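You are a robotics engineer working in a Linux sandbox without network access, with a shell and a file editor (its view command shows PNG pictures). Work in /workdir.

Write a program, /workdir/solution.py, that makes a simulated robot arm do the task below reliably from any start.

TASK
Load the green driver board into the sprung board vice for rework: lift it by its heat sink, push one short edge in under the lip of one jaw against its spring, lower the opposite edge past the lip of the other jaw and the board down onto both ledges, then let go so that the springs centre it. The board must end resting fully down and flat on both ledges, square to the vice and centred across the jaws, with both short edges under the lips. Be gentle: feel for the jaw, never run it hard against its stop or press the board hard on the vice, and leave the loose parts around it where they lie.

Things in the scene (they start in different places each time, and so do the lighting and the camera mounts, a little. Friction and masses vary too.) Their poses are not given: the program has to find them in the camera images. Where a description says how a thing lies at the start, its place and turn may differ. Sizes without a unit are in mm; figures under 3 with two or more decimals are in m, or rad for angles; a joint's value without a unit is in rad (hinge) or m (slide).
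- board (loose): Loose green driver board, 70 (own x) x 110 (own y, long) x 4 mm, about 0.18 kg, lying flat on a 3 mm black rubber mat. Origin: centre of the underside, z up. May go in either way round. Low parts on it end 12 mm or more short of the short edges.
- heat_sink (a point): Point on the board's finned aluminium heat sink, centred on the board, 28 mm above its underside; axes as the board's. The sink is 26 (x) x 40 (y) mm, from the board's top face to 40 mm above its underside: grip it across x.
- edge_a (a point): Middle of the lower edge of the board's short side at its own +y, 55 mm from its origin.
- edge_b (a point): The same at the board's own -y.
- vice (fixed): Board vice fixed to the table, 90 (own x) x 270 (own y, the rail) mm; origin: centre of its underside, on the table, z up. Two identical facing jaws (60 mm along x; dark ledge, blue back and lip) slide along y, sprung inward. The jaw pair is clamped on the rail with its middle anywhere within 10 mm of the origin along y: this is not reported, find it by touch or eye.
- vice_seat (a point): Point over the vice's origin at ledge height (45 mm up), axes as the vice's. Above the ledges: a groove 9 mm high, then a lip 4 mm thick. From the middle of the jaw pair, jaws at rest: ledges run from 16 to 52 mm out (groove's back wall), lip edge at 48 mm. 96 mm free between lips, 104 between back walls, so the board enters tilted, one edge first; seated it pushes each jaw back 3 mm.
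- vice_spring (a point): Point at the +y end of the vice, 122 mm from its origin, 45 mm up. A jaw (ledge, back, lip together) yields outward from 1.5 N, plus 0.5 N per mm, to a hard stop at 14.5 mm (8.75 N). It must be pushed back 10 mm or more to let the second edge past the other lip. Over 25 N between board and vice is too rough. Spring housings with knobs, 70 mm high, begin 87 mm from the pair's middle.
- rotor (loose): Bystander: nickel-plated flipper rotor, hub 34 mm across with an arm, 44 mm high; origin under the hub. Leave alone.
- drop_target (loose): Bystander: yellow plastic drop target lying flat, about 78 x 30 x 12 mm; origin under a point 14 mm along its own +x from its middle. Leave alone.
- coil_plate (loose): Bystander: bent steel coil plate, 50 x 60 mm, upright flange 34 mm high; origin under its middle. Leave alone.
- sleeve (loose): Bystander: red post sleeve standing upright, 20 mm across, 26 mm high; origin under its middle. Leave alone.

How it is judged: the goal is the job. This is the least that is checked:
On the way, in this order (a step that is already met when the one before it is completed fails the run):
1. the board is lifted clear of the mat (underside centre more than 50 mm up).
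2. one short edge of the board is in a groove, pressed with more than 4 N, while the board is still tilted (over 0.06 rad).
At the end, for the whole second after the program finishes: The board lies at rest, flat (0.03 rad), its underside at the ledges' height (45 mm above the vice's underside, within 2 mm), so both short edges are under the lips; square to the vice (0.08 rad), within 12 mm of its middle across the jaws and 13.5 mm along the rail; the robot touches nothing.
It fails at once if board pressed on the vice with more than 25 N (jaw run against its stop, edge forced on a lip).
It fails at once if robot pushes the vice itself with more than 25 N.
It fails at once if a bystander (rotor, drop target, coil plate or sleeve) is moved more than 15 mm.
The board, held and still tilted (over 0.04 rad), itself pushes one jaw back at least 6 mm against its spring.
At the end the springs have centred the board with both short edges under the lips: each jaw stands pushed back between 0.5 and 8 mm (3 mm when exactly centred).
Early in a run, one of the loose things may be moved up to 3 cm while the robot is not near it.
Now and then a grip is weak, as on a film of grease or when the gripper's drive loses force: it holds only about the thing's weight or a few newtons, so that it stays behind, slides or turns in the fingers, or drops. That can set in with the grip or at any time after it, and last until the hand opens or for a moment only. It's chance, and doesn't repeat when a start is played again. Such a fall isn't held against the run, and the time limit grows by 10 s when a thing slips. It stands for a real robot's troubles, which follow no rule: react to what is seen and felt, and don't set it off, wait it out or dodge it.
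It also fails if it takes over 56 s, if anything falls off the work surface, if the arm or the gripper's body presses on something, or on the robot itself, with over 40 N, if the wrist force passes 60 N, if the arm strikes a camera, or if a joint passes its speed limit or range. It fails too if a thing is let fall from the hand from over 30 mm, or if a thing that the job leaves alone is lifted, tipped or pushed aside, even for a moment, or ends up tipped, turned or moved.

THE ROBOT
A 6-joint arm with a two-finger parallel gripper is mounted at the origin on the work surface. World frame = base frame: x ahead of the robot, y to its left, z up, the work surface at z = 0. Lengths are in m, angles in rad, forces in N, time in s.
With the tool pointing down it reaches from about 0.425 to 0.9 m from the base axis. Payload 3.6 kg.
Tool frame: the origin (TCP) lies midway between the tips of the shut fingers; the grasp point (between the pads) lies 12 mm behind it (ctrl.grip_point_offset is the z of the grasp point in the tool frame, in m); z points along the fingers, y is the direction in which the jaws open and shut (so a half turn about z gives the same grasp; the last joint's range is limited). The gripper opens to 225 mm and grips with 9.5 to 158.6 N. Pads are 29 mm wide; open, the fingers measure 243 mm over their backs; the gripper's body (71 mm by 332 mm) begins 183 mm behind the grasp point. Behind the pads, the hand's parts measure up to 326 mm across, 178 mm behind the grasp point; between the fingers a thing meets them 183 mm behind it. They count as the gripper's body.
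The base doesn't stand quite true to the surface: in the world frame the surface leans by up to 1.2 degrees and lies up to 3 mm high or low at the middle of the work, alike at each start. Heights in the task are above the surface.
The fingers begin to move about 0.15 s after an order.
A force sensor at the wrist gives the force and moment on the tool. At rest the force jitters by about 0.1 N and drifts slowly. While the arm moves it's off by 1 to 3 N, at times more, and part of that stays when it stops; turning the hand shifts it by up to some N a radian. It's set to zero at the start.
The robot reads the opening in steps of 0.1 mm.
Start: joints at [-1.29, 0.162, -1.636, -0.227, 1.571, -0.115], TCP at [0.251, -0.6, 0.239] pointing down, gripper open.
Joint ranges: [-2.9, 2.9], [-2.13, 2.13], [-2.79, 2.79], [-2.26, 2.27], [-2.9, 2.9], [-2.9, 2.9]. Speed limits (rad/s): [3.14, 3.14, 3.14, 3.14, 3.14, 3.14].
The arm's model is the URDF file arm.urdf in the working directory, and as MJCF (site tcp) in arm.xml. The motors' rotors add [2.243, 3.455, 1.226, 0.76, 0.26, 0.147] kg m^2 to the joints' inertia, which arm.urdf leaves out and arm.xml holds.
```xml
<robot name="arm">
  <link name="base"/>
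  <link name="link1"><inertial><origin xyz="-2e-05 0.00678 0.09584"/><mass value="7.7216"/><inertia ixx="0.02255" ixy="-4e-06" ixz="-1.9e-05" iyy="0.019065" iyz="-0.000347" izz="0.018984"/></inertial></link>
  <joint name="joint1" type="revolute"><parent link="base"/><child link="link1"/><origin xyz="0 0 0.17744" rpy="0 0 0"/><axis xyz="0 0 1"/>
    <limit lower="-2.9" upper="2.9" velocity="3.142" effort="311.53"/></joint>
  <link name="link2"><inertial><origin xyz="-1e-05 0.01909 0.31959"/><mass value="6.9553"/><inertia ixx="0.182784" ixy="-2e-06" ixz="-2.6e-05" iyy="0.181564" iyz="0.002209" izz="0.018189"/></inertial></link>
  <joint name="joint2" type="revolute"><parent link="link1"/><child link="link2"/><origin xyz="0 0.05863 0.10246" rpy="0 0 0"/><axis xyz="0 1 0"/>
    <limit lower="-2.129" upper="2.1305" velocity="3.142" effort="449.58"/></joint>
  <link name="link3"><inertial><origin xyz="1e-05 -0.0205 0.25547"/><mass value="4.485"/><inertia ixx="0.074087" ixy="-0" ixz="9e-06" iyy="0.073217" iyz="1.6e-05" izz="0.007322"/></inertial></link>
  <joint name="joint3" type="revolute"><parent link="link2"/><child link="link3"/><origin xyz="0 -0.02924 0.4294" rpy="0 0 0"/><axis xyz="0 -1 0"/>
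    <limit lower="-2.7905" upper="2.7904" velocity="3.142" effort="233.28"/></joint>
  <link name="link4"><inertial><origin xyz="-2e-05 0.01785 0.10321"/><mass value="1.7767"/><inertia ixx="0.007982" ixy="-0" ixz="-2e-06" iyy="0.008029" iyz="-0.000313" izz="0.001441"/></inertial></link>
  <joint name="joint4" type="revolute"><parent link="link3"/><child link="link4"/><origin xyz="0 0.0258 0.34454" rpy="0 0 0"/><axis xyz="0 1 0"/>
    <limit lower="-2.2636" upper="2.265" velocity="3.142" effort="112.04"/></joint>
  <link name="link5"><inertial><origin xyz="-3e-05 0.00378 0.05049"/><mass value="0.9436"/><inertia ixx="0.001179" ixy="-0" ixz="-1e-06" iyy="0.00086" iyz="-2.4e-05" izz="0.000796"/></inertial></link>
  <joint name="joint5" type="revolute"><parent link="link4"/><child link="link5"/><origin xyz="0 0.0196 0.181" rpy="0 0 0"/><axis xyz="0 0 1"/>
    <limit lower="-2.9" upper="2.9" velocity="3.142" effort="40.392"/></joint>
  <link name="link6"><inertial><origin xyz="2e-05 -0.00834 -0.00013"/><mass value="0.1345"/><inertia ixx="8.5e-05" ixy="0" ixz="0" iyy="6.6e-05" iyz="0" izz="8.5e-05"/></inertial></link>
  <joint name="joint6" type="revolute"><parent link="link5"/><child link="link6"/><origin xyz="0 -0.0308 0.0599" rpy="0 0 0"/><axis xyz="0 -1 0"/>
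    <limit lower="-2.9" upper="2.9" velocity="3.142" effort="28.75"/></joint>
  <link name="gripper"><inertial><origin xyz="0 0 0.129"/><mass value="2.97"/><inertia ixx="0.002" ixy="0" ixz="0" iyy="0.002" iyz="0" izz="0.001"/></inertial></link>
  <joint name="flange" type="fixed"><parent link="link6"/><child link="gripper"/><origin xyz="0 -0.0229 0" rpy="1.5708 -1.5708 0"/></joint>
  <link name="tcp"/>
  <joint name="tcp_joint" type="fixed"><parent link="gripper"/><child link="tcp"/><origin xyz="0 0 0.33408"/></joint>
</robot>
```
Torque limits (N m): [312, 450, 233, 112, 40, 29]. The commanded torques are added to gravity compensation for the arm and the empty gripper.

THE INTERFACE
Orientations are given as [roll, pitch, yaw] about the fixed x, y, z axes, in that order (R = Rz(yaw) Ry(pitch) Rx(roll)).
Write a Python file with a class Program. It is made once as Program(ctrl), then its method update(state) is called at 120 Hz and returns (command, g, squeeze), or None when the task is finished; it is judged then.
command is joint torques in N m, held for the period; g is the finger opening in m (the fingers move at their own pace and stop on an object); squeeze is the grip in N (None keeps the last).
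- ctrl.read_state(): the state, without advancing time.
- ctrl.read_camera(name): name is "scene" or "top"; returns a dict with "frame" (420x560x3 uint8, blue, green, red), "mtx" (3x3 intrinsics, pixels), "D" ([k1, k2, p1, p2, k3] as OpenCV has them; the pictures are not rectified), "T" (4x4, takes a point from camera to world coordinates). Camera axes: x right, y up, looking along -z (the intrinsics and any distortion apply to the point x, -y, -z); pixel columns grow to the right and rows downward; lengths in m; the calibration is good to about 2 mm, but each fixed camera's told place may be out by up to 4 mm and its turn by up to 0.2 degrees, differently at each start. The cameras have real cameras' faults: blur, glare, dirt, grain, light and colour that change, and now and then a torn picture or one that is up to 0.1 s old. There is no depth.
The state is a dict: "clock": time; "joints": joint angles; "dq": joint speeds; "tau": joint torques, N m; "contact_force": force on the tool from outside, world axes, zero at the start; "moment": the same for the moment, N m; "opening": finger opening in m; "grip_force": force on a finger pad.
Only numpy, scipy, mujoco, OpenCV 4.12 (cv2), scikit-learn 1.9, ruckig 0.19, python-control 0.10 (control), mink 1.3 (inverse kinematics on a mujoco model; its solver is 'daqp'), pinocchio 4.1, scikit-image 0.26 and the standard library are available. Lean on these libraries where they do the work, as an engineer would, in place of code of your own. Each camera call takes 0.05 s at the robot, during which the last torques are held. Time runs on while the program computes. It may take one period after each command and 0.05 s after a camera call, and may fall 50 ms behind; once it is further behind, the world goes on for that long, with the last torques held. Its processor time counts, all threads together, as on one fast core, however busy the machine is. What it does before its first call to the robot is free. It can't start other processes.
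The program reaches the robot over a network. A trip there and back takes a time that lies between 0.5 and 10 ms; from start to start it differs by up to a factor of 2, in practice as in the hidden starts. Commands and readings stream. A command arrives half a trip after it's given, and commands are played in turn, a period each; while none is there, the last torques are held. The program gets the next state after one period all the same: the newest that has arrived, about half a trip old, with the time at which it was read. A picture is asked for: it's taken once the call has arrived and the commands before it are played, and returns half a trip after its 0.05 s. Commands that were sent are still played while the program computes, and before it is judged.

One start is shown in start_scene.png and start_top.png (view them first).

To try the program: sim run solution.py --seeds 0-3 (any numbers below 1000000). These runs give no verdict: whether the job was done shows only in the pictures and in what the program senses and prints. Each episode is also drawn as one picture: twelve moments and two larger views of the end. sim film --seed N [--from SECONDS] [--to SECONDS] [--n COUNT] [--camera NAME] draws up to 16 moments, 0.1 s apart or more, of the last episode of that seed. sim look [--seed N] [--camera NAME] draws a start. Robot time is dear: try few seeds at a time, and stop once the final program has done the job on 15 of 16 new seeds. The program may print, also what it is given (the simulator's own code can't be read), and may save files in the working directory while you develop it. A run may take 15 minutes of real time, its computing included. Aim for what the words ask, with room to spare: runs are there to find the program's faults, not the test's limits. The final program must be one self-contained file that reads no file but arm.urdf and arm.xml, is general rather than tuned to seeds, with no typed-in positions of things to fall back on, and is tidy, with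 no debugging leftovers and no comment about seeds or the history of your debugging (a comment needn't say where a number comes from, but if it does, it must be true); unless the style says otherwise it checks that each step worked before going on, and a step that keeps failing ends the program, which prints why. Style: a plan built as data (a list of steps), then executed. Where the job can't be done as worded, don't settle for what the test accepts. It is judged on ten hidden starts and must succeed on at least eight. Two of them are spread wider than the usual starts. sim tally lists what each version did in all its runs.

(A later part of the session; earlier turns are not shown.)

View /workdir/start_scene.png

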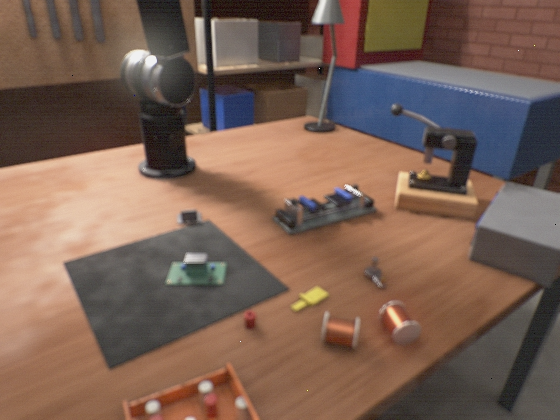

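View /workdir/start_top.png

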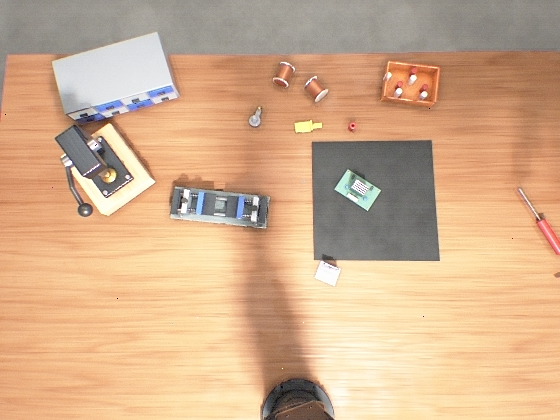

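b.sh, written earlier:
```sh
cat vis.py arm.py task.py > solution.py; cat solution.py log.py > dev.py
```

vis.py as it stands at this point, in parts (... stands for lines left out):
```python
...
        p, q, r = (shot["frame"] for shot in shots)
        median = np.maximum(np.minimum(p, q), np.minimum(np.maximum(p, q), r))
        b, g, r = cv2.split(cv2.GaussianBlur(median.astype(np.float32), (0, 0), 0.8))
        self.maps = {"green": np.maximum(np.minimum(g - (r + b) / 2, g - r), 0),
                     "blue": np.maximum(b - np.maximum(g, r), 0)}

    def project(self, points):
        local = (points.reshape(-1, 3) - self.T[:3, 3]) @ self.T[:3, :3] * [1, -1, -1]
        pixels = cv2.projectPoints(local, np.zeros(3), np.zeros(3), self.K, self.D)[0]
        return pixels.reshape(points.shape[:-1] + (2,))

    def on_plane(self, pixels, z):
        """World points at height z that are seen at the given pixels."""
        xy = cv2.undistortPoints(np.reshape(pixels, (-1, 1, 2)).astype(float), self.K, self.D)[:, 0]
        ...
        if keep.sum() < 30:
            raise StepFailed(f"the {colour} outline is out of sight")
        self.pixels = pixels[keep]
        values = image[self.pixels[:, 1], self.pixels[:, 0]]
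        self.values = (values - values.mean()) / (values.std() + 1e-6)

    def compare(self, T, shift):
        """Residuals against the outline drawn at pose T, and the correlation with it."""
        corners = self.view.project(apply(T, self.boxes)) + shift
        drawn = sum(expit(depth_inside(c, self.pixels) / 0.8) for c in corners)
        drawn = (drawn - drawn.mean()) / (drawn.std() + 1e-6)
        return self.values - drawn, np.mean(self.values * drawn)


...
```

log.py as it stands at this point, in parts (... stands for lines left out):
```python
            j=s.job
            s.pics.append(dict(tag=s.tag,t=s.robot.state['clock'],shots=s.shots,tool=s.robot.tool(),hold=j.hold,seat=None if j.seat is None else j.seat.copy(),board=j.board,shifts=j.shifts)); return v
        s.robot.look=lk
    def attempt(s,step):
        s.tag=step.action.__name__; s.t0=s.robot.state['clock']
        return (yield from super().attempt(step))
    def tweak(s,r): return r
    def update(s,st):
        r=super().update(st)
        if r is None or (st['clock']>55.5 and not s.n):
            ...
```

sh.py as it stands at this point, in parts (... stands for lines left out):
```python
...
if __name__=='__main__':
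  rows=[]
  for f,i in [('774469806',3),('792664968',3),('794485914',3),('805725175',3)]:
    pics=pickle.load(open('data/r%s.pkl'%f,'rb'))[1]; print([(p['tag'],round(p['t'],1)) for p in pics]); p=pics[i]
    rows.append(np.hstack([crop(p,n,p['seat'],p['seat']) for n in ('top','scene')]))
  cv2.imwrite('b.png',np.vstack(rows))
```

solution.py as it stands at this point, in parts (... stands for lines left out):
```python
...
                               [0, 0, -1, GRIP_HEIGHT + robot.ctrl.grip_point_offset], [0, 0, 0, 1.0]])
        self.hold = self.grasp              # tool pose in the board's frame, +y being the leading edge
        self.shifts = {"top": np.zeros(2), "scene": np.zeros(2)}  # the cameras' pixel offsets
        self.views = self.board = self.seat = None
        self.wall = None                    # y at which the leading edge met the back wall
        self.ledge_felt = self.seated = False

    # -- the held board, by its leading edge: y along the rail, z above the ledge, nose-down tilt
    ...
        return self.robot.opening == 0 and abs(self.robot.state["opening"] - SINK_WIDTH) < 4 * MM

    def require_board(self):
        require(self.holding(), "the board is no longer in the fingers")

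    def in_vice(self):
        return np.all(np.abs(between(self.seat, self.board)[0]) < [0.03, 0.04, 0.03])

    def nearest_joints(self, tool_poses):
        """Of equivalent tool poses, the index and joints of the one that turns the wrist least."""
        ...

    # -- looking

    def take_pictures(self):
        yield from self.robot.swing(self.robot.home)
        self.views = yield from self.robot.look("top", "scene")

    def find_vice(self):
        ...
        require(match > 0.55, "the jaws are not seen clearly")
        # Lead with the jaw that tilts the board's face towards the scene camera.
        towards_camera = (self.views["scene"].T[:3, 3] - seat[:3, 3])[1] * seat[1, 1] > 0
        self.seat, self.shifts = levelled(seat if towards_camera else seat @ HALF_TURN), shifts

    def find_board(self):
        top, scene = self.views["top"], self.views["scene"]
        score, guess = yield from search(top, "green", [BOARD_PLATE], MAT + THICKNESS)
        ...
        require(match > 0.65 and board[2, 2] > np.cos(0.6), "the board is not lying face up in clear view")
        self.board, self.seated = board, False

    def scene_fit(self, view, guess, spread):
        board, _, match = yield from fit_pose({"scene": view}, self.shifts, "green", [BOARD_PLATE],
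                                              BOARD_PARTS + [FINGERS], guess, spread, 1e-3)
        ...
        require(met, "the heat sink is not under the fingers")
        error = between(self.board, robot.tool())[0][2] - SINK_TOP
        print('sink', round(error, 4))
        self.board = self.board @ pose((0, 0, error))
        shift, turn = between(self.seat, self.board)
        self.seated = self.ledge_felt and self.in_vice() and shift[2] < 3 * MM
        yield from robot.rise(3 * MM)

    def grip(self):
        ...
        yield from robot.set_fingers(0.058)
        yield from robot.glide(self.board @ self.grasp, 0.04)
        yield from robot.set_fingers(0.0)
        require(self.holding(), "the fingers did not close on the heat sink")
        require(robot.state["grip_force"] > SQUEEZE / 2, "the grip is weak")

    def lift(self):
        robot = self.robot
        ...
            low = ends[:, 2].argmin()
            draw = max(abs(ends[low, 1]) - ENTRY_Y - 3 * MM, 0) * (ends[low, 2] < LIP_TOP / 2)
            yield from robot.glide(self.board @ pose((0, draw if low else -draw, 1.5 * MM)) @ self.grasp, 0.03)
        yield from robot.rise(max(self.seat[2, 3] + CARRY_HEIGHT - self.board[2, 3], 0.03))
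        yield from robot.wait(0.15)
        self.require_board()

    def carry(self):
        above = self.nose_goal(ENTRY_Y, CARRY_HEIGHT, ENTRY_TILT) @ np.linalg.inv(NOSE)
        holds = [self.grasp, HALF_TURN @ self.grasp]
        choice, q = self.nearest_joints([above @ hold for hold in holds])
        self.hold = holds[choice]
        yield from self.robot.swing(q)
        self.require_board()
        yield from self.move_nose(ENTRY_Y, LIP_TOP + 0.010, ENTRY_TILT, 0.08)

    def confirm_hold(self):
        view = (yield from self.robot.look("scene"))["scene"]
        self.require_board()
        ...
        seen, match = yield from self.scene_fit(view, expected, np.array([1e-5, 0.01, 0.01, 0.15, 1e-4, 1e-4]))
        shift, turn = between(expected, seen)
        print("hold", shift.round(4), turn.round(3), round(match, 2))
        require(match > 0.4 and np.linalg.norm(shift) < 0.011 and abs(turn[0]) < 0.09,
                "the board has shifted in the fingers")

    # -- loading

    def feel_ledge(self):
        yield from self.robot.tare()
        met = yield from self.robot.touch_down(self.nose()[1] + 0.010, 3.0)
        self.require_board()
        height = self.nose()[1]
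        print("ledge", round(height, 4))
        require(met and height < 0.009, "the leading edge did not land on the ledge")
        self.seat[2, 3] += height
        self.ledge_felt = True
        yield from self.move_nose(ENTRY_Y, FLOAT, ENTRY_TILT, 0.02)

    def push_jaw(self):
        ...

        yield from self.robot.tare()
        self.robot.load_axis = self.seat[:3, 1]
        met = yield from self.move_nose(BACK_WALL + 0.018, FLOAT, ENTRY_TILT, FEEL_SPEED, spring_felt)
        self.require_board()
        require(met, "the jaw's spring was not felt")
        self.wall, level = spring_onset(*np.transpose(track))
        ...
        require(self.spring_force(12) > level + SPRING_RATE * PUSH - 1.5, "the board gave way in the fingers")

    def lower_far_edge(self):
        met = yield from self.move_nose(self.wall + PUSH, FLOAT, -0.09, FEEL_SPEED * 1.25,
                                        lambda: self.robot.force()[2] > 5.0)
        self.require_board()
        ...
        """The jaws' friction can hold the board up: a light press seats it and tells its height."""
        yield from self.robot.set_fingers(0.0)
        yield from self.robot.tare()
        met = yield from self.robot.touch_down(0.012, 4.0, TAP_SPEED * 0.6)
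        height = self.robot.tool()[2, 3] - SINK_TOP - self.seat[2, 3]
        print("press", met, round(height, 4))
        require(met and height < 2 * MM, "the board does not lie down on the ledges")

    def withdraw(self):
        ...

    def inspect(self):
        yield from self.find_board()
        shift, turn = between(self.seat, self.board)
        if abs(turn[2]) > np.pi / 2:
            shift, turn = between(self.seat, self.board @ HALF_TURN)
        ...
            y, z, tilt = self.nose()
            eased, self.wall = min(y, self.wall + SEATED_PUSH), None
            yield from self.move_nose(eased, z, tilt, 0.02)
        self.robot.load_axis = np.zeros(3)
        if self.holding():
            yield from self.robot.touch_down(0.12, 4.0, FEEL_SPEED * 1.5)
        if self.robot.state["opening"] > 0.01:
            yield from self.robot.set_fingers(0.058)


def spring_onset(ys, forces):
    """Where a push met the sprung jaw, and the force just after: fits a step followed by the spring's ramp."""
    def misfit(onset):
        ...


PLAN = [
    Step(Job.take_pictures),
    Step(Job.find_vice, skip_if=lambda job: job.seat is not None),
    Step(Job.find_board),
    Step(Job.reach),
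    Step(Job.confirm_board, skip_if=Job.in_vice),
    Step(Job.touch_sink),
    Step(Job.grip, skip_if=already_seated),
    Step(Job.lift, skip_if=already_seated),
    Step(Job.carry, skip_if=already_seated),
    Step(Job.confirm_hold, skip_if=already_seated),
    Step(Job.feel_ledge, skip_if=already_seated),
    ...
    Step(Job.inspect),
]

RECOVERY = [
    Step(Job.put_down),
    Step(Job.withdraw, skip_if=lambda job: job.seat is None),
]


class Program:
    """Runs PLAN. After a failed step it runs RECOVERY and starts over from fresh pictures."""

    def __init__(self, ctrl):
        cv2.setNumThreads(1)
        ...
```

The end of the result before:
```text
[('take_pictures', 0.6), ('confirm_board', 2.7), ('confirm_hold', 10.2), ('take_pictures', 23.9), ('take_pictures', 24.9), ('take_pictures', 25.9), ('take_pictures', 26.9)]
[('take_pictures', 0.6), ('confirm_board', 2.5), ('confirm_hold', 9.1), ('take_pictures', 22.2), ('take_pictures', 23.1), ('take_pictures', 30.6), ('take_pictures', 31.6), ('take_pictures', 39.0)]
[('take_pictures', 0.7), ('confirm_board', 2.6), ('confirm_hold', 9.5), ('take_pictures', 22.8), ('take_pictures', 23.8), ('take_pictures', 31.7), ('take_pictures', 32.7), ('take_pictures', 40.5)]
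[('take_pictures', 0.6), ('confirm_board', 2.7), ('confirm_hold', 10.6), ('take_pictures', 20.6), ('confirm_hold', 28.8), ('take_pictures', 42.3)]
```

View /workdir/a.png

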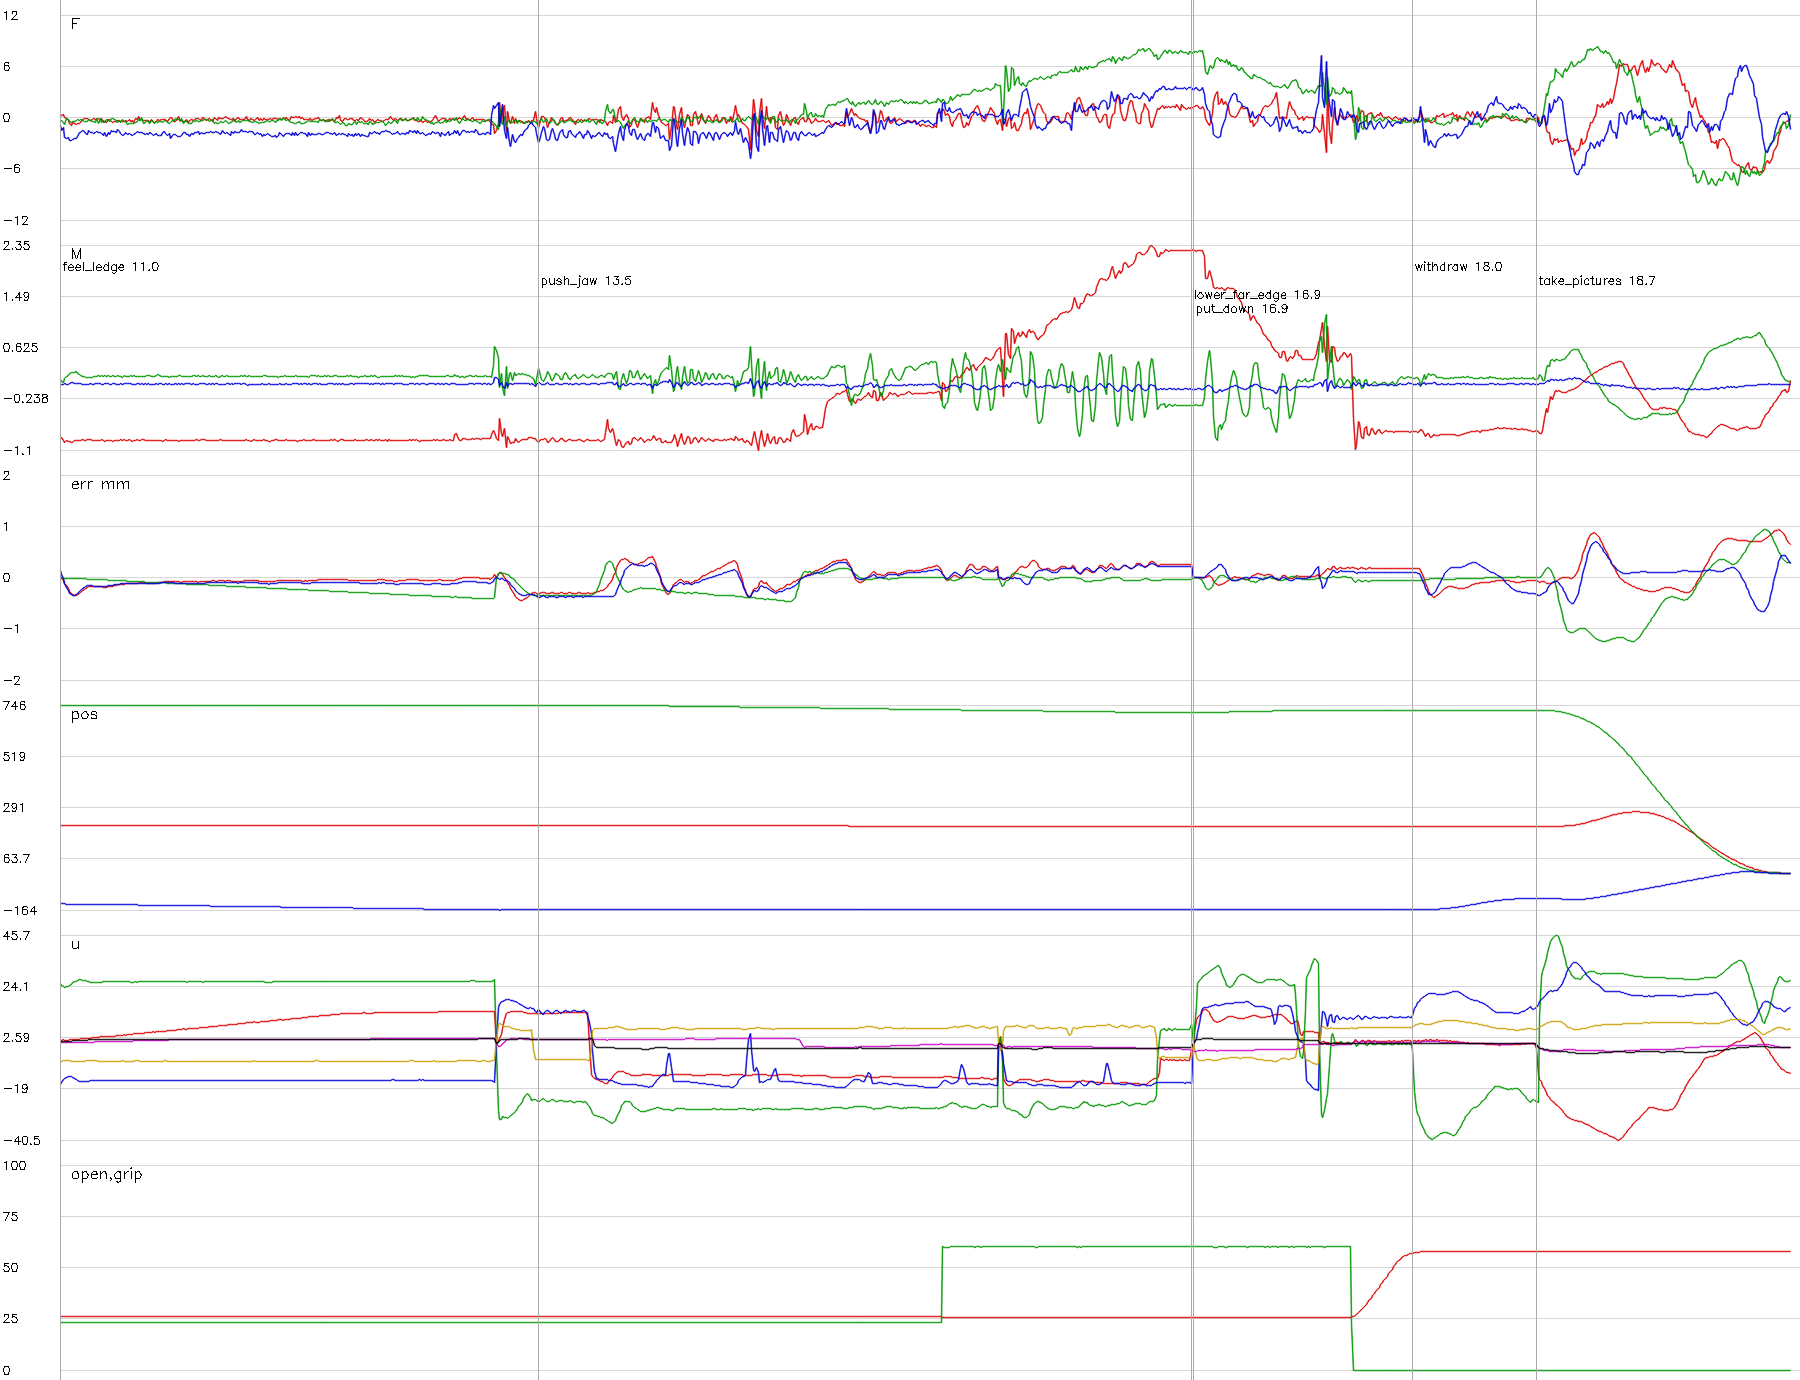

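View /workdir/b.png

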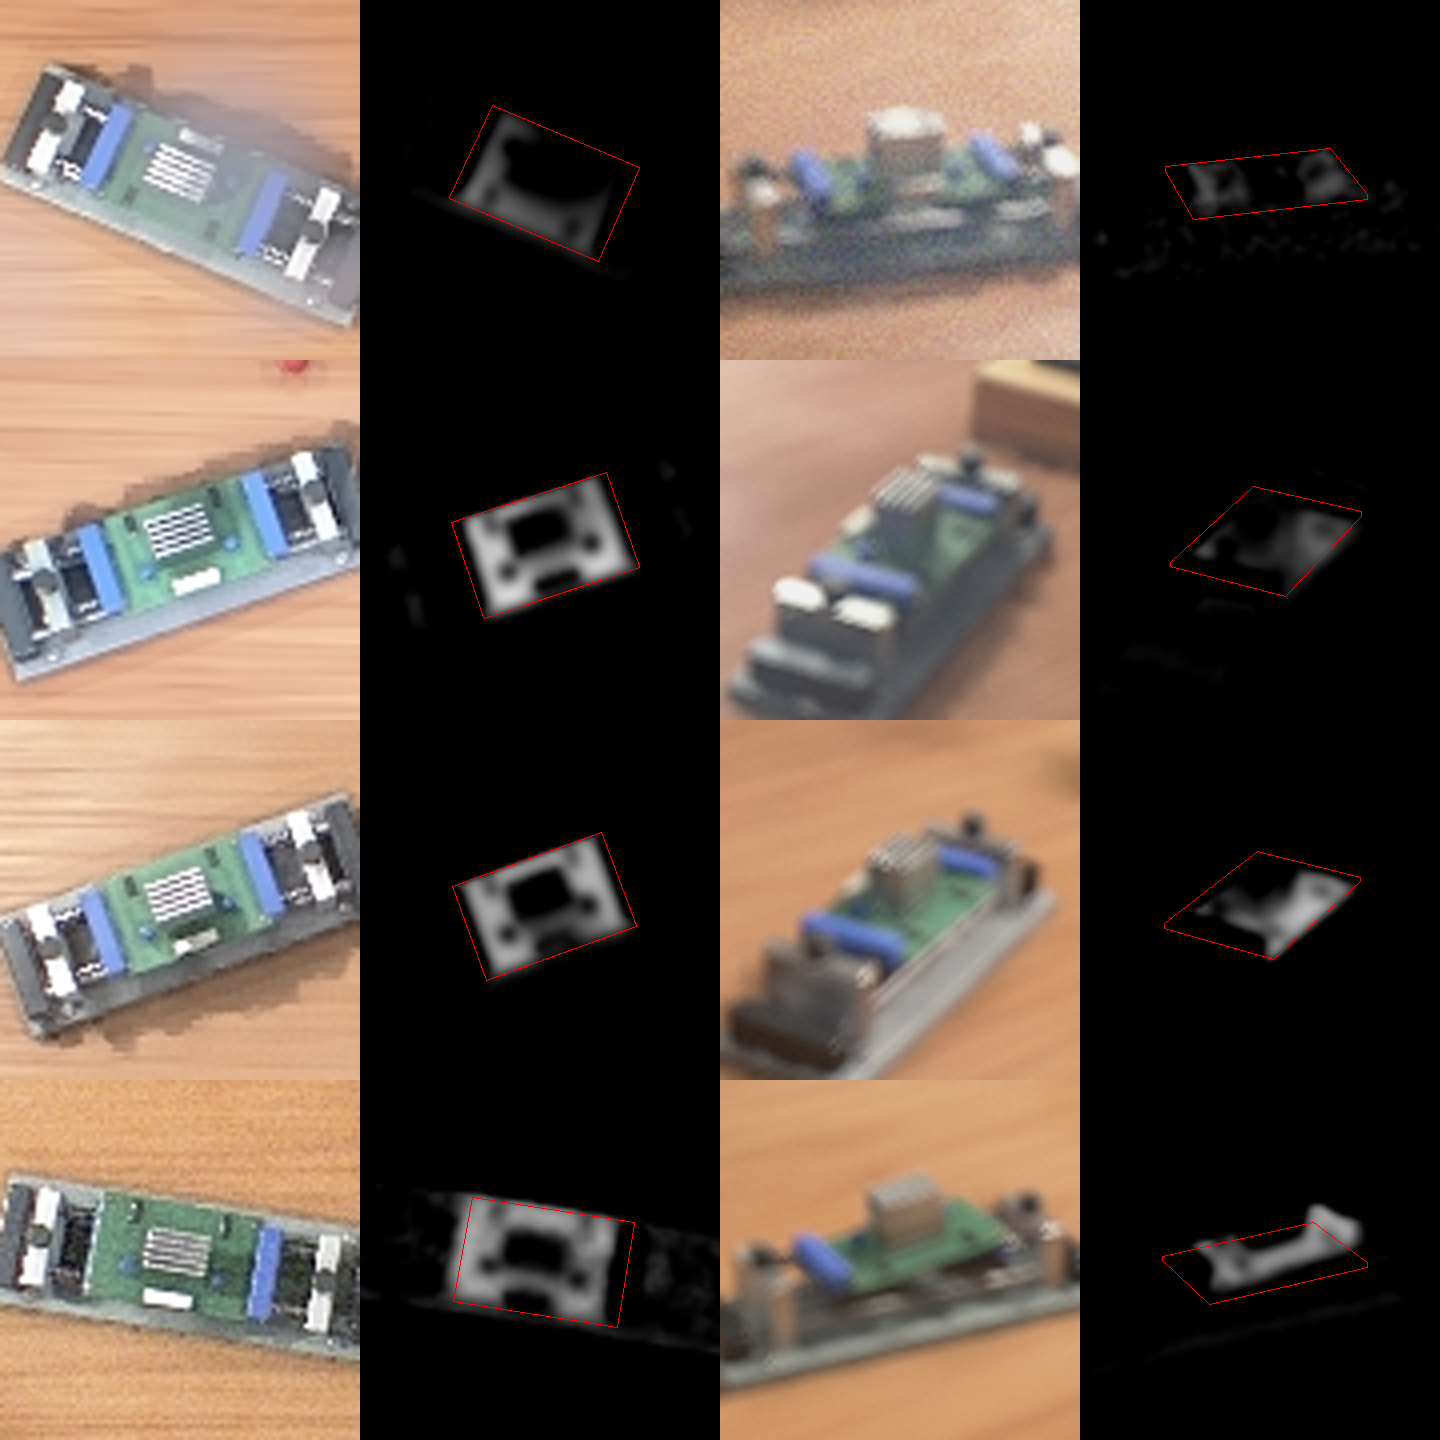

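```bash
cd /workdir; python - <<'E'
s=open('vis.py').read()
s=s.replace('''        self.maps = {"green": np.maximum(np.minimum(g - (r + b) / 2, g - r), 0),
                     "blue": np.maximum(b - np.maximum(g, r), 0)}
''','''        green = np.maximum(g - (r + b) / 2, -15)
        yellow = (r > g - 10) & (r > b + 40) & (green > 15)
        self.maps = {"green": np.where(yellow, 0, green), "blue": np.maximum(b - np.maximum(g, r), -15)}
''')
s=s.replace('''    def on_plane(''','''    def sample(self, colour, points, shift):
        """The colour map's values where the world points are seen."""
        pixels = (self.project(points) + shift).astype(np.float32).reshape(1, -1, 2)
        return cv2.remap(self.maps[colour], pixels, None, cv2.INTER_LINEAR).reshape(points.shape[:-1])

    def on_plane(''')
s=s.replace('''        values = image[self.pixels[:, 1], self.pixels[:, 0]]
        self.values = (values - values.mean()) / (values.std() + 1e-6)
''','''        self.slopes = np.linalg.qr(np.c_[np.ones(len(self.pixels)), self.pixels])[0]
        self.values = self.standardise(image[self.pixels[:, 1], self.pixels[:, 0]])

    def standardise(self, values):
        """Take out level, slope and contrast, which light and dirt on the lens change."""
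        values = values - self.slopes @ (self.slopes.T @ values)
        return values / (values.std() + 1e-6)
''')
s=s.replace('''        drawn = sum(expit(depth_inside(c, self.pixels) / 0.8) for c in corners)
        drawn = (drawn - drawn.mean()) / (drawn.std() + 1e-6)
''','''        drawn = self.standardise(sum(expit(depth_inside(c, self.pixels) / 0.8) for c in corners))
''')
open('vis.py','w').write(s)

s=open('task.py').read()
a=s.index("    def find_board(self):"); b=s.index("    def scene_fit(")
s=s[:a]+'''    def jaw_contrast(self):
        """How strongly the blue of each jaw (+y, -y) stands out from the vice in the top view."""
        grid = np.mgrid[-0.08:0.0801:0.002, -0.02:0.021:0.005, LIP_TOP:1].transpose(1, 2, 3, 0)[:, :, 0]
        blue = self.views["top"].sample("blue", apply(self.seat, grid[..., [1, 0, 2]]), self.shifts["top"])
        profile, y = blue.mean(axis=1), grid[:, 0, 0]
        ground = max(np.median(profile[np.abs(y) > 0.066]), 0)
        return np.array([profile[np.abs(side * y - 0.056) < 0.009].max() for side in (1, -1)]) - ground

    def top_fit(self, guess):
        board, _, match = yield from fit_pose({"top": self.views["top"]}, self.shifts, "green", [BOARD_PLATE],
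                                              BOARD_PARTS, guess, LEVEL_ONLY, 1e-3)
        require(match > 0.5, "the board's outline is not seen clearly")
        return board

    def find_board(self):
        top = self.views["top"]
        score, guess = yield from search(top, "green", [BOARD_PLATE], MAT + THICKNESS)
        require(score > 0.4, "no green board is in sight")

        def at_height(z):
            return pose(top.on_plane(top.project(guess[:3, 3]) - self.shifts["top"], z)[0] - guess[:3, 3]) @ guess

        self.seated = False
        if self.in_vice(at_height(self.seat[2, 3])):
            self.board = yield from self.board_in_vice(at_height(self.seat[2, 3] + LIP_TOP / 2))
        else:
            self.board = yield from self.board_in_the_open([at_height(z) for z in np.arange(-0.005, 0.1, 0.004)])

    def board_in_the_open(self, guesses):
        """Fit both views, starting from the guess at which the scene camera sees most green."""
        face = np.mgrid[-0.03:0.031:0.01, -0.05:0.051:0.01, THICKNESS:1].reshape(3, -1).T
        guess = max(guesses, key=lambda T: self.views["scene"].sample(
            "green", apply(T, face), self.shifts["scene"]).mean())
        spread = np.array([0.01, 0.01, 0.01, 0.15, 0.15, 0.1])
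        board, _, _ = yield from fit_pose(self.views, self.shifts, "green", [BOARD_PLATE], BOARD_PARTS,
                                          guess, spread, 0.3)
        if board[2, 3] < self.seat[2, 3] - LEDGE_HEIGHT / 2 and board[2, 2] > np.cos(0.25):
            board = levelled(board)  # it lies on the mat or the table
        require(board[2, 2] > np.cos(0.6), "the board is not lying face up")
        return (yield from self.top_fit(board))

    def board_in_vice(self, guess):
        """The jaws hide too much for a fit of the tilt, but a lip that the board rests on is covered."""
        if guess[:3, 1] @ self.seat[:3, 1] < 0:
            guess = guess @ HALF_TURN
        shift, turn = between(self.seat, (yield from self.top_fit(guess)))
        covered = self.jaw_contrast() < 0.55 * self.bare_jaws
        print("in vice", shift.round(4), turn.round(3), (self.jaw_contrast() / self.bare_jaws).round(2))
        self.seated = not covered.any()
        shift[2], tilt = LIP_TOP * covered.all(), 0.0
        if covered.sum() == 1:
            high = 1 if covered[0] else -1
            tilt = high * np.arctan(LIP_TOP / (LIP_EDGE + HALF_LENGTH - high * shift[1]))
            shift[2] = HALF_LENGTH * abs(np.sin(tilt))
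        return self.seat @ pose(shift, turn) @ pose(rotvec=(tilt, 0, 0))

'''+s[b:]
s=s.replace('''    def in_vice(self):
        return np.all(np.abs(between(self.seat, self.board)[0]) < [0.03, 0.04, 0.03])
''','''    def require_firm_grip(self):
        self.require_board()
        require(self.robot.state["grip_force"] > 0.7 * SQUEEZE, "the grip is weak")

    def in_vice(self, board=None):
        """Whether the board lies between the spring housings, roughly along the rail."""
        shift, turn = between(self.seat, self.board if board is None else board)
        return np.all(np.abs(shift) < [0.02, 0.033, 0.02]) and abs(np.sin(turn[2])) < 0.3
''')
s=s.replace("self.views = self.board = self.seat = None","self.views = self.board = self.seat = None\n        self.seen_seat = None               # the seat as the cameras place it; touch refines self.seat\n        self.bare_jaws = None               # the jaws' contrast with nothing on them")
s=s.replace("self.ledge_felt = self.seated = False","self.calibrated = self.seated = False")
s=s.replace("""seat @ HALF_TURN), shifts
""","""seat @ HALF_TURN), shifts
        self.seen_seat, self.bare_jaws = self.seat.copy(), self.jaw_contrast()
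""")
s=s.replace('''        self.board = self.board @ pose((0, 0, error))
        shift, turn = between(self.seat, self.board)
        self.seated = self.ledge_felt and self.in_vice() and shift[2] < 3 * MM
''','''        felt = self.board @ pose((0, 0, error))
        if not self.calibrated:  # the scene camera's height error is the same at the vice
            scene = self.views["scene"]
            self.shifts["scene"] += scene.project(self.board[:3, 3]) - scene.project(felt[:3, 3])
            self.seat[2, 3] = self.seen_seat[2, 3] = self.seat[2, 3] + error
            self.calibrated = True
        self.board = felt
''')
s=s.replace('''        require(self.holding(), "the fingers did not close on the heat sink")
        require(robot.state["grip_force"] > SQUEEZE / 2, "the grip is weak")
''','''        self.require_firm_grip()
''').replace("the board is no longer in the fingers","the heat sink is not between the fingers")
a=s.index("        yield from robot.rise(max(self.seat[2, 3] + CARRY"); b=s.index("    def carry(")
s=s[:a]+'''        height = max(self.seat[2, 3] + CARRY_HEIGHT - self.board[2, 3], 0.03)
        yield from robot.rise(height)
        yield from robot.wait(0.15)
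        self.require_firm_grip()

'''+s[b:]
s=s.replace('''        self.require_board()
        yield from self.move_nose(ENTRY_Y, LIP_TOP + 0.010, ENTRY_TILT, 0.08)
''','''        self.require_board()
''')
s=s.replace('''["scene"]
        self.require_board()
        expected''','''["scene"]
        self.require_firm_grip()
        expected''').replace("np.linalg.norm(shift) < 0.011 and abs(turn[0]) < 0.09","abs(shift[1]) < 0.010 and abs(shift[2]) < 0.007 and abs(turn[0]) < 0.1")
s=s.replace('''    def feel_ledge(self):
''','''    def feel_ledge(self):
        yield from self.move_nose(ENTRY_Y, LIP_TOP + 3 * MM, ENTRY_TILT, 0.06)
''').replace('''self.nose()[1] + 0.010, 3.0)
        self.require_board()''','''self.nose()[1] + 0.007, 3.0)
        self.require_firm_grip()''').replace("height < 0.009","height < 0.007").replace("        self.ledge_felt = True\n","")
s=s.replace('''spring_felt)
        self.require_board()''','''spring_felt)
        self.require_firm_grip()''').replace("FLOAT, -0.09,","FLOAT, -0.11,")
s=s.replace('''        met = yield from self.robot.touch_down(0.012, 4.0, TAP_SPEED * 0.6)
        height = self.robot.tool()[2, 3] - SINK_TOP - self.seat[2, 3]
''','''        depth = self.robot.tool()[2, 3] - (self.seat[2, 3] + SINK_TOP - 0.010)
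        met = yield from self.robot.touch_down(depth, 6.0, TAP_SPEED * 0.6)
        height = self.robot.tool()[2, 3] - SINK_TOP - self.seat[2, 3]
''').replace("height < 2 * MM","height < 3 * MM")
a=s.index("        shift, turn = between(self.seat, self.board)\n        if abs(turn[2]) > np.pi"); b=s.index("def spring_onset")
s=s[:a]+'''        require(self.seated, "the board is not under both lips")
        shift, turn = between(self.seat, self.board)
        require(np.all(np.abs(shift[:2]) < [0.010, 0.005]) and abs(turn[2]) < 0.07,
                "the board does not lie square and centred in the vice")

    # -- after a failure

    def unload_spring(self):
        y, z, tilt = self.nose()
        yield from self.move_nose(min(y, self.wall + SEATED_PUSH), z, tilt, 0.02)
        self.wall = None

    def put_down(self):
        """Rest the board on whatever is under it."""
        robot = self.robot
        robot.load_axis = np.zeros(3)
        below = self.board @ self.grasp
        over_pick_up = np.linalg.norm((robot.tool() - below)[:2, 3]) < 3 * MM
        spare = robot.tool()[2, 3] - below[2, 3] - 0.025  # the board may hang that much lower by now
        yield from robot.rise(-spare if over_pick_up and spare > 0 else MM, 0.1)
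        yield from robot.tare()
        met = yield from robot.touch_down(0.1, 2.5, FEEL_SPEED)
        require(met, "there is nothing under the board")

    def open_fingers(self):
        self.robot.load_axis = np.zeros(3)
        yield from self.robot.set_fingers(0.058)

    def forget_touch(self):
        self.seat = self.seen_seat.copy()
        yield


'''+s[b:]
s=s.replace("Step(Job.confirm_board, skip_if=Job.in_vice),\n    Step(Job.touch_sink),","Step(Job.confirm_board, skip_if=Job.in_vice),\n    Step(Job.touch_sink, skip_if=already_seated),")
a=s.index("RECOVERY = ["); b=s.index("class Program")
s=s[:a]+'''RECOVERY = [
    Step(Job.unload_spring, skip_if=lambda job: job.wall is None),
    Step(Job.put_down, skip_if=lambda job: not job.holding()),
    Step(Job.open_fingers, skip_if=lambda job: not job.holding()),
    Step(Job.withdraw, skip_if=lambda job: job.seat is None),
]


'''+s[b:]
s=s.replace('''
    def forget_touch(self):
        self.seat = self.seen_seat.copy()
        yield
''','').replace('''        self.robot.load_axis = np.zeros(3)
        yield from self.robot.set_fingers(0.058)''','''        yield from self.robot.set_fingers(0.058)''').replace("        robot.load_axis = np.zeros(3)\n        below","        below")
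s=s.replace('''    def take_pictures(self):
''','''    def take_pictures(self):
        self.robot.load_axis = np.zeros(3)
''')
s=s.replace('''        top = self.views["top"]
        score, guess = yield from search(top, "green"''','''        top, self.seat = self.views["top"], self.seen_seat.copy()
        score, guess = yield from search(top, "green"''')
a=s.index("    def attempt("); b=s.index("    def update(")
s=s[:a]+'''    def attempt(self, steps):
        """Run the steps in turn until one fails; True if all worked."""
        for step in steps:
            name = step.action.__name__
            try:
                if not step.skip_if(self.job):
                    yield from step.action(self.job)
            except StepFailed as problem:
                self.failures[name] += 1
                print(f"{self.robot.state['clock']:.1f} s: {name} failed: {problem}")
                return False
        return True

    def execute(self):
        steps = PLAN
        while not (yield from self.attempt(steps)):
            name, count = self.failures.most_common(1)[0]
            if count >= MAX_FAILURES:
                yield from self.attempt(RECOVERY)
                print(f"Giving up: {name} keeps failing")
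                return
            steps = RECOVERY + PLAN
        print(f"{self.robot.state['clock']:.1f} s: the board is seated in the vice")

'''+s[b:]
open('task.py','w').write(s)
s=open('log.py').read()
a=s.index("    def attempt"); b=s.index("    def tweak")
s=s[:a]+'''    def attempt(s,steps):
        for step in steps:
            s.tag=step.action.__name__; s.t0=s.robot.state['clock']
            if not (yield from super().attempt([step])): return False
        return True
'''+s[b:]
open('log.py','w').write(s)
E
sh b.sh; cat > t2.py <<'E'
from sh import *
import glob,types,copy
def run(g):
    try:
        while 1: next(g)
    except StopIteration as e: return e.value
def s(T): return np.round(T[:3,3]*1e3,1),np.round(Rotation.from_matrix(T[:3,:3]).as_euler('xyz'),3)
def job(V):
    j=Job(types.SimpleNamespace(ctrl=types.SimpleNamespace(grip_point_offset=-.0115))); j.views=V; return j
_fp=fit_pose; M=[]
import sh
def fp(*a,**k):
    r=yield from _fp(*a,**k); M.append(round(r[2],2)); return r
sh.fit_pose=fp
_s=search
def se(*a):
    r=yield from _s(*a); M.append('s%.2f'%r[0]); return r
sh.search=se
if __name__=='__main__':
  for f in ['774469806','792664968','794485914','805725175']:
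    pics=pickle.load(open('data/r%s.pkl'%f,'rb'))[1]
    j=job(views(pics[0])); run(j.find_vice()); run(j.find_board()); print(f,*s(j.seat),*s(j.board),M,j.bare_jaws); M.clear()
    for p in pics[1:6]:
        if p['tag']=='take_pictures':
            j.views=views(p)
            try: run(j.find_board()); print('    ',j.seated,M)
            except StepFailed as e: print(e,M)
            M.clear()
        if p['tag']=='confirm_hold':
            ex=p['tool']@np.linalg.inv(p['hold']); seen,m=run(j.scene_fit(views(p)['scene'],ex,np.array([1e-5, 0.01, 0.01, 0.15, 1e-4, 1e-4]))); print('  hold',[x.round(4) for x in between(ex,seen)],M); M.clear()
  rng=np.random.default_rng(0)
  for f in sorted(glob.glob('data/p0*.pkl')):
    d=pickle.load(open(f,'rb')); j=job({k:View(d[k][:3]) for k in d}); run(j.find_vice()); run(j.find_board()); print(f,*s(j.seat),*s(j.board),M); M.clear()
    for tr in range(6):
        e=copy.deepcopy(d); cam='top' if tr<4 else 'scene'; v=j.views[cam]; Y,X=np.mgrid[:420,:560]; col=np.array([[225,195,205],[60,60,70]][tr%2])
        for T in (j.board,j.seat):
            c=v.project(T[:3,3])+rng.normal(0,12,2); a=(.6*np.exp(-((X-c[0])**2+(Y-c[1])**2)/2/20**2))[...,None]
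            for sht in e[cam]: sht['frame']=(sht['frame']*(1-a)+a*col).astype(np.uint8)
        k=job({k:View(e[k][:3]) for k in e})
        try:
            run(k.find_vice()); run(k.find_board())
            print('    ',cam,*[ (between(A,B)[0]*1e3).round(1).tolist()+[round(float(np.sin(between(A,B)[1][2])),3)] for A,B in((j.seat,k.seat),(j.board,k.board))],*M)
        except StepFailed as x: print('   ',x,M)
        M.clear()
E
OMP_NUM_THREADS=1 python t2.py | sed 's/np.float64//g'
```

```text
774469806 [539.4 144.7  50.3] [0.    0.    2.751] [ 604.4 -121.8   12.1] [ 0.    -0.     2.902] ['s0.75', (0.9), (0.92), 's0.77', (0.91), (0.95)] [43.794144 61.179222]
  hold [array([0.    , 0.0001, 0.0059]), array([ 0.0172,  0.    , -0.    ])] [(0.88)]
in vice [0.0057 0.0039 0.0065] [ 0.     0.    -0.052] [0.98 0.97]
     True ['s0.69', (0.51)]
in vice [0.0057 0.004  0.0065] [ 0.     0.    -0.051] [0.98 0.98]
     True ['s0.69', (0.51)]
in vice [0.0056 0.004  0.0065] [ 0.     0.    -0.052] [0.99 0.97]
     True ['s0.69', (0.51)]
792664968 [645.3 199.   41. ] [ 0.     0.    -2.784] [ 540.3 -296.     7.1] [-0.    -0.     0.773] ['s0.74', (0.88), (0.88), 's0.83', (0.97), (0.98)] [57.843597 61.654808]
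  hold [array([-0.    ,  0.0065, -0.0011]), array([ 0.0062, -0.    , -0.    ])] [(0.92)]
in vice [0.0018 0.0015 0.0065] [ 0.    0.   -0.01] [0.95 0.93]
     True ['s0.83', (0.82)]
in vice [0.0018 0.0015 0.0065] [ 0.     0.    -0.009] [0.95 0.93]
     True ['s0.83', (0.82)]
in vice [0.0019 0.0015 0.0065] [ 0.    0.   -0.01] [0.97 0.96]
     True ['s0.82', (0.81)]
794485914 [594.2 144.2  44.8] [ 0.     0.    -2.769] [ 457.9 -175.8    8.5] [-0.    -0.     1.508] ['s0.83', (0.91), (0.91), 's0.74', (0.96), (0.96)] [68.32227  65.415115]
  hold [array([ 0.    , -0.0008, -0.0039]), array([-0.0395, -0.    ,  0.    ])] [(0.92)]
in vice [0.     0.0007 0.0065] [0.    0.    0.008] [0.94 0.91]
     True ['s0.77', (0.74)]
in vice [-0.      0.0006  0.0065] [0.    0.    0.007] [0.94 0.92]
     True ['s0.77', (0.74)]
in vice [0.0001 0.0007 0.0065] [0.    0.    0.007] [0.93 0.92]
     True ['s0.77', (0.74)]
805725175 [460.1 131.4  50.5] [0.    0.    2.985] [ 627.  -172.8   14. ] [-0.    -0.     0.972] ['s0.89', (0.92), (0.95), 's0.75', (0.94), (0.94)] [75.02418 80.45232]
  hold [array([ 0.    , -0.0011,  0.0031]), array([-0.0161,  0.    ,  0.    ])] [(0.91)]
in vice [-0.0018 -0.0086  0.0065] [ 0.    0.   -0.01] [0.97 0.03]
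     False ['s0.80', (0.85)]
  hold [array([0.    , 0.0032, 0.0023]), array([-0.0305, -0.    , -0.    ])] [(0.9)]
in vice [-0.0006 -0.0004  0.0065] [0.    0.    0.009] [0.95 0.94]
     True ['s0.73', (0.51)]
data/p00.pkl [539.4 144.5  50.5] [0.    0.    2.751] [ 604.4 -121.9   12.3] [ 0.    -0.     2.902] ['s0.75', (0.9), (0.92), 's0.77', (0.89), (0.95)]
     top [-0.1, -0.0, 0.0, -0.001] [-184.6, -11.2, 76.6, -0.718] s0.64 0.89 0.89 s0.56 0.41 0.54
     top [-0.2, 0.0, 0.1, 0.005] [-0.6, 0.1, 0.5, -0.003] s0.70 0.86 0.86 s0.66 0.89 0.94
     top [-0.3, 0.0, 0.2, -0.001] [-185.6, -11.8, 76.1, -0.75] s0.63 0.9 0.91 s0.58 0.42 0.55
     top [0.1, -0.1, 0.3, 0.001] [-0.2, 1.3, 0.2, -0.005] s0.71 0.9 0.92 s0.74 0.9 0.96
     scene [0.1, 0.0, 0.1, -0.0] [-0.0, 0.0, -0.6, 0.0] s0.75 0.89 0.92 s0.77 0.72 0.95
     scene [-0.2, 0.0, -0.2, 0.0] [0.4, -0.2, 2.1, 0.0] s0.75 0.9 0.92 s0.77 0.81 0.95
data/p01.pkl [645.3 199.   41. ] [ 0.     0.    -2.784] [ 540.4 -295.9    7.1] [-0.    -0.     0.772] ['s0.74', (0.88), (0.88), 's0.83', (0.97), (0.98)]
     top [-0.1, 0.1, 0.1, -0.002] [0.6, 0.3, -0.1, 0.009] s0.64 0.85 0.85 s0.58 0.93 0.93
     top [0.2, -0.0, 0.3, 0.001] [-0.3, -0.3, 0.4, 0.001] s0.68 0.85 0.85 s0.74 0.96 0.96
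     top [-0.2, 0.0, 0.1, 0.001] [471.3, 378.3, -19.3, 0.939] s0.61 0.82 0.82 s0.58 0.63 0.81
     top [0.1, 0.1, 0.2, 0.001] [-1.0, -0.4, -0.1, 0.003] s0.72 0.84 0.84 s0.75 0.95 0.96
     scene [0.1, -0.0, 0.1, -0.0] [0.1, 0.5, 1.4, 0.0] s0.74 0.86 0.88 s0.83 0.83 0.98
     scene [0.1, 0.1, 0.0, -0.0] [-0.1, -0.1, -0.3, -0.0] s0.74 0.88 0.88 s0.83 0.93 0.98
data/p02.pkl [569.5 175.2  46.9] [0.    0.    3.134] [ 621.1 -218.9    9.5] [-0.    -0.     1.847] ['s0.86', (0.89), (0.94), 's0.77', (0.96), (0.97)]
     top [-0.2, -0.0, 0.1, 0.002] [0.7, -0.5, 0.0, -0.024] s0.75 0.89 0.91 s0.61 0.92 0.92
     top [-0.1, -0.1, 0.1, -0.002] [-0.3, -0.3, 0.5, 0.007] s0.80 0.89 0.9 s0.64 0.95 0.95
     top [-0.1, 0.2, 0.2, -0.001] [295.2, -34.8, 6.2, -0.305] s0.73 0.89 0.9 s0.61 0.66 0.67
     top [0.1, -0.2, -0.2, -0.004] [-0.2, 0.8, -0.4, -0.004] s0.79 0.89 0.9 s0.66 0.9 0.9
     scene [0.1, 0.1, 0.0, -0.0] [20.7, 10.0, 76.1, 0.038] s0.86 0.88 0.94 s0.77 0.42 0.94
     scene [0.1, 0.3, 0.1, -0.0] [-0.3, 0.1, -0.2, -0.0] s0.86 0.88 0.94 s0.77 0.96 0.97
data/p03.pkl [594.2 144.1  44.8] [ 0.     0.    -2.768] [ 458.  -175.8    8.6] [-0.    -0.     1.507] ['s0.83', (0.91), (0.91), 's0.73', (0.96), (0.96)]
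     top [-0.0, -0.3, -0.2, -0.0] [-188.3, 0.0, -16.0, -0.025] s0.75 0.87 0.87 s0.56 0.62 0.68
     top [0.1, -0.0, 0.1, -0.004] [-0.8, -0.6, 0.8, 0.014] s0.82 0.89 0.89 s0.64 0.91 0.91
    the board is not lying face up ['s0.73', (0.88), (0.88), 's0.50', (0.41)]
     top [0.0, 0.0, 0.1, 0.001] [-1.1, -0.2, 0.8, 0.014] s0.82 0.89 0.89 s0.67 0.93 0.93
     scene [0.1, 0.1, 0.0, 0.0] [0.0, 0.1, 0.5, 0.0] s0.83 0.9 0.91 s0.73 0.9 0.96
     scene [0.0, 0.1, -0.1, 0.0] [-0.2, -0.1, -0.8, 0.0] s0.83 0.91 0.91 s0.73 0.94 0.96
data/p04.pkl [460.2 131.5  50.4] [0.    0.    2.981] [ 626.7 -172.5   13.7] [-0.     0.     0.995] ['s0.89', (0.93), (0.95), 's0.77', (0.94), (0.94)]
     top [-0.0, 0.1, 0.1, -0.001] [561.8, 361.1, 25.9, 0.917] s0.80 0.93 0.93 s0.47 0.52 0.52
     top [0.1, 0.0, 0.3, 0.002] [0.9, -0.2, 0.4, -0.015] s0.87 0.92 0.95 s0.66 0.91 0.91
    the board is not lying face up ['s0.77', (0.92), (0.93), 's0.57', (0.53)]
     top [-0.1, 0.1, 0.4, -0.001] [-0.9, -0.4, 0.4, 0.013] s0.86 0.93 0.94 s0.74 0.92 0.93
     scene [0.2, 0.2, 0.5, -0.0] [-0.2, 0.2, 0.6, -0.0] s0.89 0.91 0.95 s0.77 0.93 0.94
     scene [0.1, 0.2, 0.4, -0.0] [-0.2, -0.0, 0.0, -0.0] s0.89 0.92 0.95 s0.77 0.92 0.94
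data/p05.pkl [622.  203.9  45.5] [ 0.     0.    -2.886] [ 587.  -151.7    9.3] [-0.    -0.     2.397] ['s0.59', (0.77), (0.78), 's0.78', (0.89), (0.96)]
     top [-0.4, -0.0, 0.0, 0.003] [-0.1, -0.8, 0.6, 0.005] s0.52 0.75 0.74 s0.55 0.89 0.89
     top [-0.3, -0.4, 0.1, -0.004] [0.5, 0.6, -0.1, 0.006] s0.54 0.71 0.71 s0.71 0.89 0.93
     top [-0.6, -0.1, 0.1, -0.004] [0.4, 1.0, -0.4, 0.008] s0.50 0.7 0.7 s0.57 0.89 0.9
     top [-0.2, -0.0, 0.3, -0.002] [-0.6, -0.5, 0.9, 0.01] s0.57 0.72 0.71 s0.71 0.89 0.92
     scene [0.1, 0.2, 0.1, -0.0] [0.0, 0.1, 0.7, 0.0] s0.59 0.77 0.78 s0.78 0.81 0.96
     scene [0.0, 0.2, -0.0, 0.0] [0.1, 0.2, 1.0, 0.0] s0.59 0.77 0.77 s0.78 0.82 0.96
```

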